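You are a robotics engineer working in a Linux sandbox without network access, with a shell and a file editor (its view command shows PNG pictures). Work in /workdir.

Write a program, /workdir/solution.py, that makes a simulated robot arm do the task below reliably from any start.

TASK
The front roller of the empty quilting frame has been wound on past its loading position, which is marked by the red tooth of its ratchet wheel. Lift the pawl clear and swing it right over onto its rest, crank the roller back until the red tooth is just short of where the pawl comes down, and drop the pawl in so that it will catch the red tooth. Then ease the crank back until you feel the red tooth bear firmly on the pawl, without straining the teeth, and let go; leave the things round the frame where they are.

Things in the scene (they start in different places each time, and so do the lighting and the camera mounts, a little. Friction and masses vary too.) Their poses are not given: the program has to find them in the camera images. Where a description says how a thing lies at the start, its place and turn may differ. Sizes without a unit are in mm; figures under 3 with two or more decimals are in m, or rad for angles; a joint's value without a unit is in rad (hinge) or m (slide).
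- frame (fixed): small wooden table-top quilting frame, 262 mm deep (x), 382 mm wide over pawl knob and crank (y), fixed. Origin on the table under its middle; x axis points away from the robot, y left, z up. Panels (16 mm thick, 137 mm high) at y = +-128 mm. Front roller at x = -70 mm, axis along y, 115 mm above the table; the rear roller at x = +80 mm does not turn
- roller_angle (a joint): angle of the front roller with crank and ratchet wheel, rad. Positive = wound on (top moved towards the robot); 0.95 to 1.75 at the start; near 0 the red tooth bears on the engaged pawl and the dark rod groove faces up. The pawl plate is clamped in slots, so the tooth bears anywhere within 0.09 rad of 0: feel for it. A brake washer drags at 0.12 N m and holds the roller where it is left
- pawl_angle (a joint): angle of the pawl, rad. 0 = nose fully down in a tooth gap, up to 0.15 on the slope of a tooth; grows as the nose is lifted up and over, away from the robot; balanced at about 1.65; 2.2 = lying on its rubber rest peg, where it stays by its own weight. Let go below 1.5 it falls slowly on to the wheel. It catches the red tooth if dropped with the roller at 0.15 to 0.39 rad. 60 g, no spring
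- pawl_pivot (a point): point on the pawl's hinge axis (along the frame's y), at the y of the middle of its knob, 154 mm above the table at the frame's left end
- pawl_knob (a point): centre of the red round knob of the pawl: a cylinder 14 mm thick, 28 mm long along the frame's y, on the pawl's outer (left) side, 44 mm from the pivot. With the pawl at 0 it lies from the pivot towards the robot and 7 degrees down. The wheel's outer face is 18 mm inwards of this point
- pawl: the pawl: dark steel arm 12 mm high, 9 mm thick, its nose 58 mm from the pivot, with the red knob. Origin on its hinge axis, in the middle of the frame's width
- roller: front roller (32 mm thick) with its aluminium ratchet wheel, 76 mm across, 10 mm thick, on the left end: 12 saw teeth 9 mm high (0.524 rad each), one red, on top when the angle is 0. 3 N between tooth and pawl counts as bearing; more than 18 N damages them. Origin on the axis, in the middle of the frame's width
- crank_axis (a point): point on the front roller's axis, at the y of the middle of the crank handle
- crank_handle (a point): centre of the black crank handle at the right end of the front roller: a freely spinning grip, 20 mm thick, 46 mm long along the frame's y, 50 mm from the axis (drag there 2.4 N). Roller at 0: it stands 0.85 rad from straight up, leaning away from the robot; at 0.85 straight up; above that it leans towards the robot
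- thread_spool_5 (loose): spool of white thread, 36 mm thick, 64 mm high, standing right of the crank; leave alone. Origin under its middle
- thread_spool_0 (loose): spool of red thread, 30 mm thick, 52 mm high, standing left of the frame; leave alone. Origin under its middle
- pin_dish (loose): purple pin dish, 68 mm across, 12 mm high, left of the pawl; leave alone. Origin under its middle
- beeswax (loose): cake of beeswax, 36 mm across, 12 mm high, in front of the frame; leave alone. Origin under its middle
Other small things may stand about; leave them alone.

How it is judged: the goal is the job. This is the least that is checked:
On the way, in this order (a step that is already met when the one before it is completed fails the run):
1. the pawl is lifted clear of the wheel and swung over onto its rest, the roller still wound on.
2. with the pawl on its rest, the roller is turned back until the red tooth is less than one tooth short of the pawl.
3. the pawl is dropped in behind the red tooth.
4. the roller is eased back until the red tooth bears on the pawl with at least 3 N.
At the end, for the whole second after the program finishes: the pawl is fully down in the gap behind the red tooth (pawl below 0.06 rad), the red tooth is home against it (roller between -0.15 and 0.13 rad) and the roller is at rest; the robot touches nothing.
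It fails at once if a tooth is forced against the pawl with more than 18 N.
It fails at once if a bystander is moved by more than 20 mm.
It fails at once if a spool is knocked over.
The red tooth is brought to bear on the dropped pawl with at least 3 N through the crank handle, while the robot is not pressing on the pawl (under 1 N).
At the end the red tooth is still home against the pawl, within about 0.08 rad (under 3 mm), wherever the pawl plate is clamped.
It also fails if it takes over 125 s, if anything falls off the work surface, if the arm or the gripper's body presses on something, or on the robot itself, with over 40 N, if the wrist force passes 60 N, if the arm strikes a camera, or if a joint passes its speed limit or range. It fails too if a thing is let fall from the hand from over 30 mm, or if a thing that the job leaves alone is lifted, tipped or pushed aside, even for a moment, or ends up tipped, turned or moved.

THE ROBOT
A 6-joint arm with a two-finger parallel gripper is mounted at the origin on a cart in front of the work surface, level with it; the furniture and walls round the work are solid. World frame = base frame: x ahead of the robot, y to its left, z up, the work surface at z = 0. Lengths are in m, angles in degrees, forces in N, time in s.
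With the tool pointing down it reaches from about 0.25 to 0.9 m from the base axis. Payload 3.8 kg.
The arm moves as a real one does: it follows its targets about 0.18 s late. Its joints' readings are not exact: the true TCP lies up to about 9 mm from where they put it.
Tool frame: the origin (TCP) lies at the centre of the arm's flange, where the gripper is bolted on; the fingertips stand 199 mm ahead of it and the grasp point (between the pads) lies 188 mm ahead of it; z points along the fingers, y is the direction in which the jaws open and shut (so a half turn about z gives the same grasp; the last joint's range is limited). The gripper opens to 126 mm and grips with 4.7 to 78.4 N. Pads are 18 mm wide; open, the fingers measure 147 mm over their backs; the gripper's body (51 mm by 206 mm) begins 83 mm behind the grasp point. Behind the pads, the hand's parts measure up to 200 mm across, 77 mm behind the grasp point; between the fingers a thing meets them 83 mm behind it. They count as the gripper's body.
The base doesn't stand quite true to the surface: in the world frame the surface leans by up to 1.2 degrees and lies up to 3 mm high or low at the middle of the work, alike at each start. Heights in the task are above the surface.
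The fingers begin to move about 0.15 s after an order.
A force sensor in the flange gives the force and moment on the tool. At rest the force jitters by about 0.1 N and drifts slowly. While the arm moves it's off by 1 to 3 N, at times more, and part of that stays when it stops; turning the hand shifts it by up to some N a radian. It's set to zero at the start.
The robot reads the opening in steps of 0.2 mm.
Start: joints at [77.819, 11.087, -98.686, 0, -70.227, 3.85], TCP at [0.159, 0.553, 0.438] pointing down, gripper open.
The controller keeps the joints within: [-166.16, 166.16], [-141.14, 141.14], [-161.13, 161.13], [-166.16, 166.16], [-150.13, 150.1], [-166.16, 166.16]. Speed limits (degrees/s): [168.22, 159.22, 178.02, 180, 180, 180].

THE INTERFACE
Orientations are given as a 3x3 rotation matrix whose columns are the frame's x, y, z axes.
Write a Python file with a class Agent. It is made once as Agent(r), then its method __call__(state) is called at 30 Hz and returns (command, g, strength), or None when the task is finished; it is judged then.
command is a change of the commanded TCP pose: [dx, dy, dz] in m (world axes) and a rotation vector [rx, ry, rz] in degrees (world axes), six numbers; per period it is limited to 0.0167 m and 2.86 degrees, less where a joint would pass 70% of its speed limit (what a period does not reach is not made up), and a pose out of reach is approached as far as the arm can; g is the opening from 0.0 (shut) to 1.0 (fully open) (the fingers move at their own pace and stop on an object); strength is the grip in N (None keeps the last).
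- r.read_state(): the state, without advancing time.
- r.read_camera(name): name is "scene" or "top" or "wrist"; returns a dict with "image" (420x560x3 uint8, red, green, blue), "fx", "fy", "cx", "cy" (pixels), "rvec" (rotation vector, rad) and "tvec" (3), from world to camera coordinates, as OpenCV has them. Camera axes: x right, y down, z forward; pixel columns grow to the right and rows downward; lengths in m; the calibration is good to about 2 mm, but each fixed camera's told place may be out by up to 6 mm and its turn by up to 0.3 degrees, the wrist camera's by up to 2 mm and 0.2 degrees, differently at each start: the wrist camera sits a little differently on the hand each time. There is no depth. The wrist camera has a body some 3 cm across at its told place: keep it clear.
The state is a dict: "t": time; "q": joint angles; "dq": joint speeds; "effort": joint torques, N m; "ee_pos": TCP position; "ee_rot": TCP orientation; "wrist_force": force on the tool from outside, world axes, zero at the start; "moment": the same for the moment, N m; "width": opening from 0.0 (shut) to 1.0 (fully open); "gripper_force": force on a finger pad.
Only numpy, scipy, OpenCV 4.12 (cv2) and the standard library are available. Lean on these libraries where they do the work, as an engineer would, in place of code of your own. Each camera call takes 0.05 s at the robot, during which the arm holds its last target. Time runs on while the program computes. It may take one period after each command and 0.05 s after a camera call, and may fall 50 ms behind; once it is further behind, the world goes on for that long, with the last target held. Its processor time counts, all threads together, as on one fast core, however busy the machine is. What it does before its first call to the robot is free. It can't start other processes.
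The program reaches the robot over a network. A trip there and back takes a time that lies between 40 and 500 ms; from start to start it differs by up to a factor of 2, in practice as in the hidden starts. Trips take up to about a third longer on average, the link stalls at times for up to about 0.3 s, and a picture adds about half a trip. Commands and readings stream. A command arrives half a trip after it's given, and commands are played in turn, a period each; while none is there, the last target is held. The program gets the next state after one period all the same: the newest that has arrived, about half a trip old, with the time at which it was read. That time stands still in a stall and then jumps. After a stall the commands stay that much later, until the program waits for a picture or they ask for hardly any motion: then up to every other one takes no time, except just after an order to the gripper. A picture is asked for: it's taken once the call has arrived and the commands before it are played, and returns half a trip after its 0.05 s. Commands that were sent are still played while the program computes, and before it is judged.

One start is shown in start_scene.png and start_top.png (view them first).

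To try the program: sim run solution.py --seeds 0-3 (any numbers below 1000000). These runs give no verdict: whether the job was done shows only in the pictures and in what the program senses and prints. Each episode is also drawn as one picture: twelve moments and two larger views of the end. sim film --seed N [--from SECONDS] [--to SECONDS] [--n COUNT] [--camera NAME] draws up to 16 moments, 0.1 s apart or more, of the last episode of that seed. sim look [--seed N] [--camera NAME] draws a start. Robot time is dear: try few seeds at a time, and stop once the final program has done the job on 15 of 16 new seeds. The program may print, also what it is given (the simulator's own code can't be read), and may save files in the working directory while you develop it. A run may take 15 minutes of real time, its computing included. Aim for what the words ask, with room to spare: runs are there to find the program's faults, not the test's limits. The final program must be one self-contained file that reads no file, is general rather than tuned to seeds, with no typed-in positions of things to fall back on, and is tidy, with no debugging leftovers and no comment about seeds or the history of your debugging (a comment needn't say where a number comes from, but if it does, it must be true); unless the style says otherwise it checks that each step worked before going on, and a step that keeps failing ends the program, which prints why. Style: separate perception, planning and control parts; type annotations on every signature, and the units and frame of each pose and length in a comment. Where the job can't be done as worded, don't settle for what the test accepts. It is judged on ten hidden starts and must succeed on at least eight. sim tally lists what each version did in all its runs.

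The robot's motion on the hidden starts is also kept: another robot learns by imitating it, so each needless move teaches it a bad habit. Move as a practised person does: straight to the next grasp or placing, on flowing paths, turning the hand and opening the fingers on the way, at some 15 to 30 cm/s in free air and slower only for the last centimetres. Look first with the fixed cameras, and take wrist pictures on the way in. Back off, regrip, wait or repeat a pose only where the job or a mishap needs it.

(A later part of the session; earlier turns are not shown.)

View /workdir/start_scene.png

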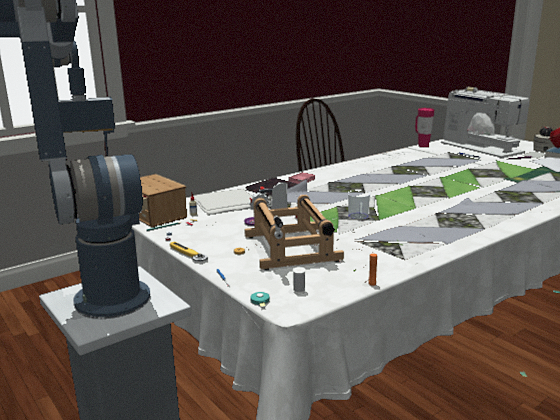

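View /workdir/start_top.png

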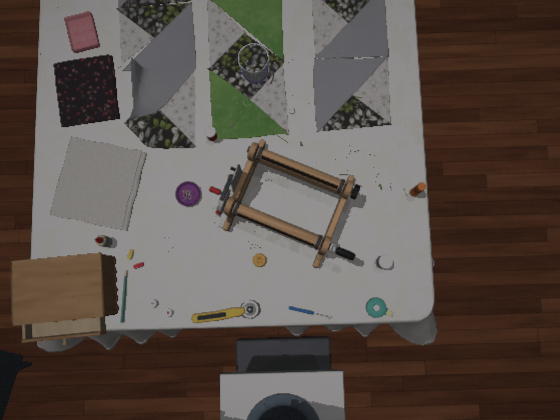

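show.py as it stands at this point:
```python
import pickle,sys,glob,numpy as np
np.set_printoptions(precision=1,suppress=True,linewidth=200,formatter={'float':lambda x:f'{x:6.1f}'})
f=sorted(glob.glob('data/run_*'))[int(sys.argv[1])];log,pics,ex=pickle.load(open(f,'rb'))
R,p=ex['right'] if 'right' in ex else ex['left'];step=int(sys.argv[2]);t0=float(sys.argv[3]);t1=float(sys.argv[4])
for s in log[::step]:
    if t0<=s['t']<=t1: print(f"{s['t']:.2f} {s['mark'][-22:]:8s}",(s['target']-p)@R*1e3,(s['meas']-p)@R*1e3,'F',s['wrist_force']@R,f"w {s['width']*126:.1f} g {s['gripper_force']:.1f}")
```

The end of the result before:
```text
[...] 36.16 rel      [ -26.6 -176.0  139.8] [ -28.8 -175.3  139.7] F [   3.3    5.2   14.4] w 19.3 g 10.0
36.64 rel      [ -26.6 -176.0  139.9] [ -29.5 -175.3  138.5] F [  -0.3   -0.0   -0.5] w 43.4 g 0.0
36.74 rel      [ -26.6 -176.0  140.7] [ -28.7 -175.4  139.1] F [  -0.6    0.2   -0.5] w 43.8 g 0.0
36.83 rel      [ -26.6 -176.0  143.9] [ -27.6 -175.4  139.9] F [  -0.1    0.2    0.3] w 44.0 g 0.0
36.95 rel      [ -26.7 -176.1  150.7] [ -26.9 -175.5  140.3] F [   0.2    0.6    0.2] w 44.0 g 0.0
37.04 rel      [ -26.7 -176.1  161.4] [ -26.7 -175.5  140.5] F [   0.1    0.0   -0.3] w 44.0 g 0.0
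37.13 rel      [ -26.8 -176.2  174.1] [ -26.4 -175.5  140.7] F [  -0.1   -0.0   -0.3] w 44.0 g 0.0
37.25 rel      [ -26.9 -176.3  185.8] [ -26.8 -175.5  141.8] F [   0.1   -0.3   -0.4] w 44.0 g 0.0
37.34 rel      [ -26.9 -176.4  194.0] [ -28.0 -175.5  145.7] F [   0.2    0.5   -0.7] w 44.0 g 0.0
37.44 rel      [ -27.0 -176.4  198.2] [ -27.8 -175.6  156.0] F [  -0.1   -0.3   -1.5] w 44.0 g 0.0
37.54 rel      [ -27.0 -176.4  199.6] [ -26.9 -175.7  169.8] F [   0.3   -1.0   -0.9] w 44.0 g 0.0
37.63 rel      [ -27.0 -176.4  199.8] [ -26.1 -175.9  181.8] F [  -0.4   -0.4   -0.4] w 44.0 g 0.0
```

View /workdir/pics/film_4_0.png

```bash
cd /workdir; python3 show.py -1 3 18 22.5; cat > wr.py <<'E'
import pickle,sys,glob,cv2,numpy as np
rows=[]
for k in sys.argv[1:]:
    log,pics,ex=pickle.load(open(sorted(glob.glob('data/run_*'))[int(k)],'rb'))
    a=[cv2.resize((255*(c['image'][130:310,190:430,::-1]/255.)**.7).astype(np.uint8),None,fx=2.5 if len(sys.argv)==2 else 1.3,fy=2.5 if len(sys.argv)==2 else 1.3,interpolation=cv2.INTER_CUBIC) for n,c,t in pics if n=='wrist'][:6]
    a+=[a[0]*0]*(6-len(a))
    rows+=[np.hstack(a[:3]),np.hstack(a[3:])] if len(sys.argv)==2 else [np.hstack(a)]
cv2.imwrite('pics/z.png',np.vstack(rows))
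E
python3 wr.py -1
```

View /workdir/pics/z.png

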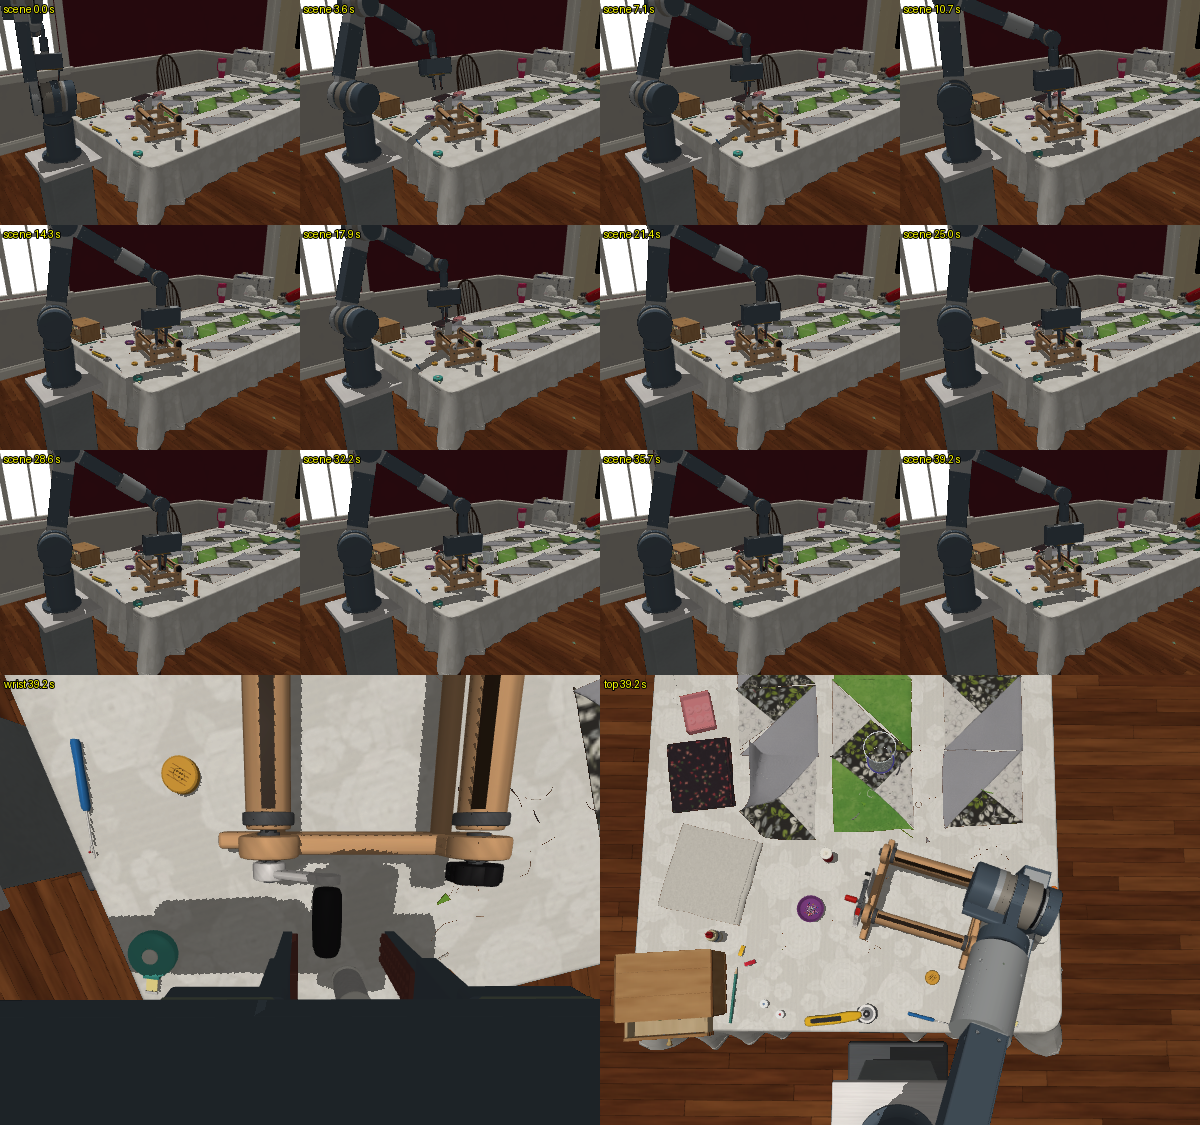

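```text
18.07 swing    [ -45.4  166.6  170.0] [ -21.5  167.1  193.3] F [   2.1    3.1   -1.4] w 13.6 g 6.0
18.18 swing    [ -47.1  166.6  164.1] [ -28.2  167.2  190.7] F [   1.7    1.5    0.3] w 13.6 g 6.0
18.27 swing    [ -47.8  166.5  160.8] [ -33.7  167.1  187.0] F [   1.4    0.6    0.7] w 13.6 g 6.0
18.37 swing    [ -47.9  166.5  159.8] [ -38.8  167.0  181.4] F [   1.4    0.3    2.1] w 13.6 g 6.0
18.47 rel      [ -47.9  166.5  159.7] [ -42.9  166.9  175.0] F [   1.5    0.7    0.2] w 13.6 g 6.0
18.57 rel      [ -47.9  166.5  159.7] [ -45.5  166.9  169.9] F [   1.0    0.2    1.2] w 13.6 g 6.0
18.68 move     [ -47.9  166.5  159.7] [ -46.7  166.9  166.6] F [   1.4   -0.7    0.7] w 13.6 g 6.0
19.15 move     [ -47.9  166.5  160.5] [ -47.6  167.0  161.2] F [   0.4    0.0   -0.1] w 35.9 g 0.0
19.26 move     [ -48.0  166.4  164.5] [ -47.9  167.3  161.0] F [  -0.4    0.2   -0.2] w 36.1 g 0.0
19.36 move     [ -48.0  166.1  174.7] [ -47.9  167.4  160.9] F [  -0.3   -0.0   -0.5] w 36.1 g 0.0
19.45 move     [ -48.1  164.9  192.1] [ -47.9  167.4  160.9] F [  -0.2    0.1    0.0] w 38.6 g 0.0
19.55 move     [ -48.3  160.3  215.2] [ -47.9  167.4  160.9] F [  -0.1   -0.0   -0.4] w 43.4 g 0.0
19.65 move     [ -48.4  142.5  232.9] [ -48.6  167.0  161.0] F [   0.6    1.0    0.0] w 43.8 g 0.0
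19.75 move     [ -48.2  115.1  236.3] [ -52.5  165.1  165.5] F [  -1.0   -0.5   -2.1] w 44.0 g 0.0
19.85 move     [ -47.9   87.6  237.8] [ -52.0  165.5  182.4] F [  -0.5   -0.9   -2.2] w 44.0 g 0.0
19.96 move     [ -47.6   60.0  238.6] [ -50.7  163.9  207.0] F [  -0.2    1.2    0.9] w 44.0 g 0.0
20.05 move     [ -47.3   32.4  239.0] [ -49.0  152.6  224.2] F [  -1.3    0.2   -2.0] w 44.0 g 0.0
20.15 move     [ -47.0    4.8  239.1] [ -45.2  130.7  236.8] F [   1.0   -0.3    1.8] w 44.0 g 0.0
20.25 move     [ -46.6  -22.8  238.9] [ -44.6  103.8  240.8] F [  -0.4    0.3   -0.1] w 44.0 g 0.0
20.36 move     [ -46.3  -50.4  237.9] [ -44.8   73.5  241.8] F [  -1.0   -0.4   -0.9] w 44.0 g 0.0
20.45 move     [ -45.9  -77.8  235.2] [ -44.6   48.1  242.3] F [  -1.1    0.9   -0.5] w 44.0 g 0.0
20.55 move     [ -45.5 -104.9  230.0] [ -44.3   20.3  242.7] F [  -0.2   -0.2   -0.5] w 44.0 g 0.0
20.65 move     [ -45.2 -131.0  221.1] [ -44.1   -7.5  242.6] F [   0.4   -0.1   -0.4] w 44.0 g 0.0
20.75 move     [ -44.8 -153.8  207.2] [ -44.3  -35.4  241.9] F [  -1.3   -0.2   -1.2] w 44.0 g 0.0
20.86 move     [ -44.5 -168.7  189.1] [ -44.9  -65.3  239.5] F [   0.0   -0.2    0.2] w 44.0 g 0.0
20.95 move     [ -44.3 -174.6  172.7] [ -44.0  -90.2  236.6] F [  -0.7   -0.7    0.2] w 44.0 g 0.0
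21.06 move     [ -44.2 -175.9  162.7] [ -42.5 -118.6  231.4] F [  -0.1   -0.9    0.7] w 44.0 g 0.0
21.15 move     [ -44.2 -176.0  158.6] [ -41.5 -140.1  221.0] F [   0.4    0.1    1.1] w 44.0 g 0.0
21.25 move     [ -44.2 -176.0  157.9] [ -41.3 -157.7  204.8] F [   1.2   -0.4    0.4] w 44.0 g 0.0
21.35 grip4    [ -44.2 -176.0  157.8] [ -41.8 -167.6  188.1] F [   0.1   -0.9    0.4] w 44.0 g 0.0
21.46 grip4    [ -44.2 -176.0  157.8] [ -43.0 -172.0  172.8] F [  -0.6   -0.1   -0.9] w 44.0 g 0.0
21.56 grip4    [ -44.2 -176.0  157.8] [ -44.0 -173.3  164.5] F [  -0.5    0.1   -1.2] w 44.0 g 0.0
21.66 grip4    [ -44.2 -176.0  157.8] [ -43.9 -174.0  161.4] F [  -0.4    0.5   -0.6] w 44.0 g 0.0
21.75 grip4    [ -44.2 -176.0  157.8] [ -43.6 -174.4  160.7] F [  -0.3    1.0   -0.2] w 39.2 g 0.0
21.85 grip4    [ -44.2 -176.0  157.8] [ -43.9 -174.7  160.2] F [ -12.3    1.8    2.5] w 19.7 g 4.4
21.95 grip4    [ -44.2 -176.0  157.8] [ -43.8 -174.8  159.8] F [   1.5    2.6    3.9] w 19.3 g 10.0
22.06 grip4    [ -44.2 -176.0  157.8] [ -43.7 -174.8  159.7] F [   0.4    4.0    5.4] w 19.3 g 10.0
22.14 grip4    [ -44.2 -176.0  157.8] [ -43.6 -174.8  159.6] F [   0.9    5.0    6.0] w 19.3 g 10.0
22.26 grip4    [ -44.2 -176.0  157.8] [ -43.6 -174.8  159.6] F [   1.0    5.0    6.0] w 19.3 g 10.0
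22.36 ease     [ -44.0 -176.0  157.7] [ -43.6 -174.8  159.6] F [   0.8    5.1    6.3] w 19.3 g 10.0
22.45 ease     [ -43.9 -176.0  157.6] [ -43.6 -174.8  159.6] F [   0.9    5.0    6.1] w 19.3 g 10.0
```

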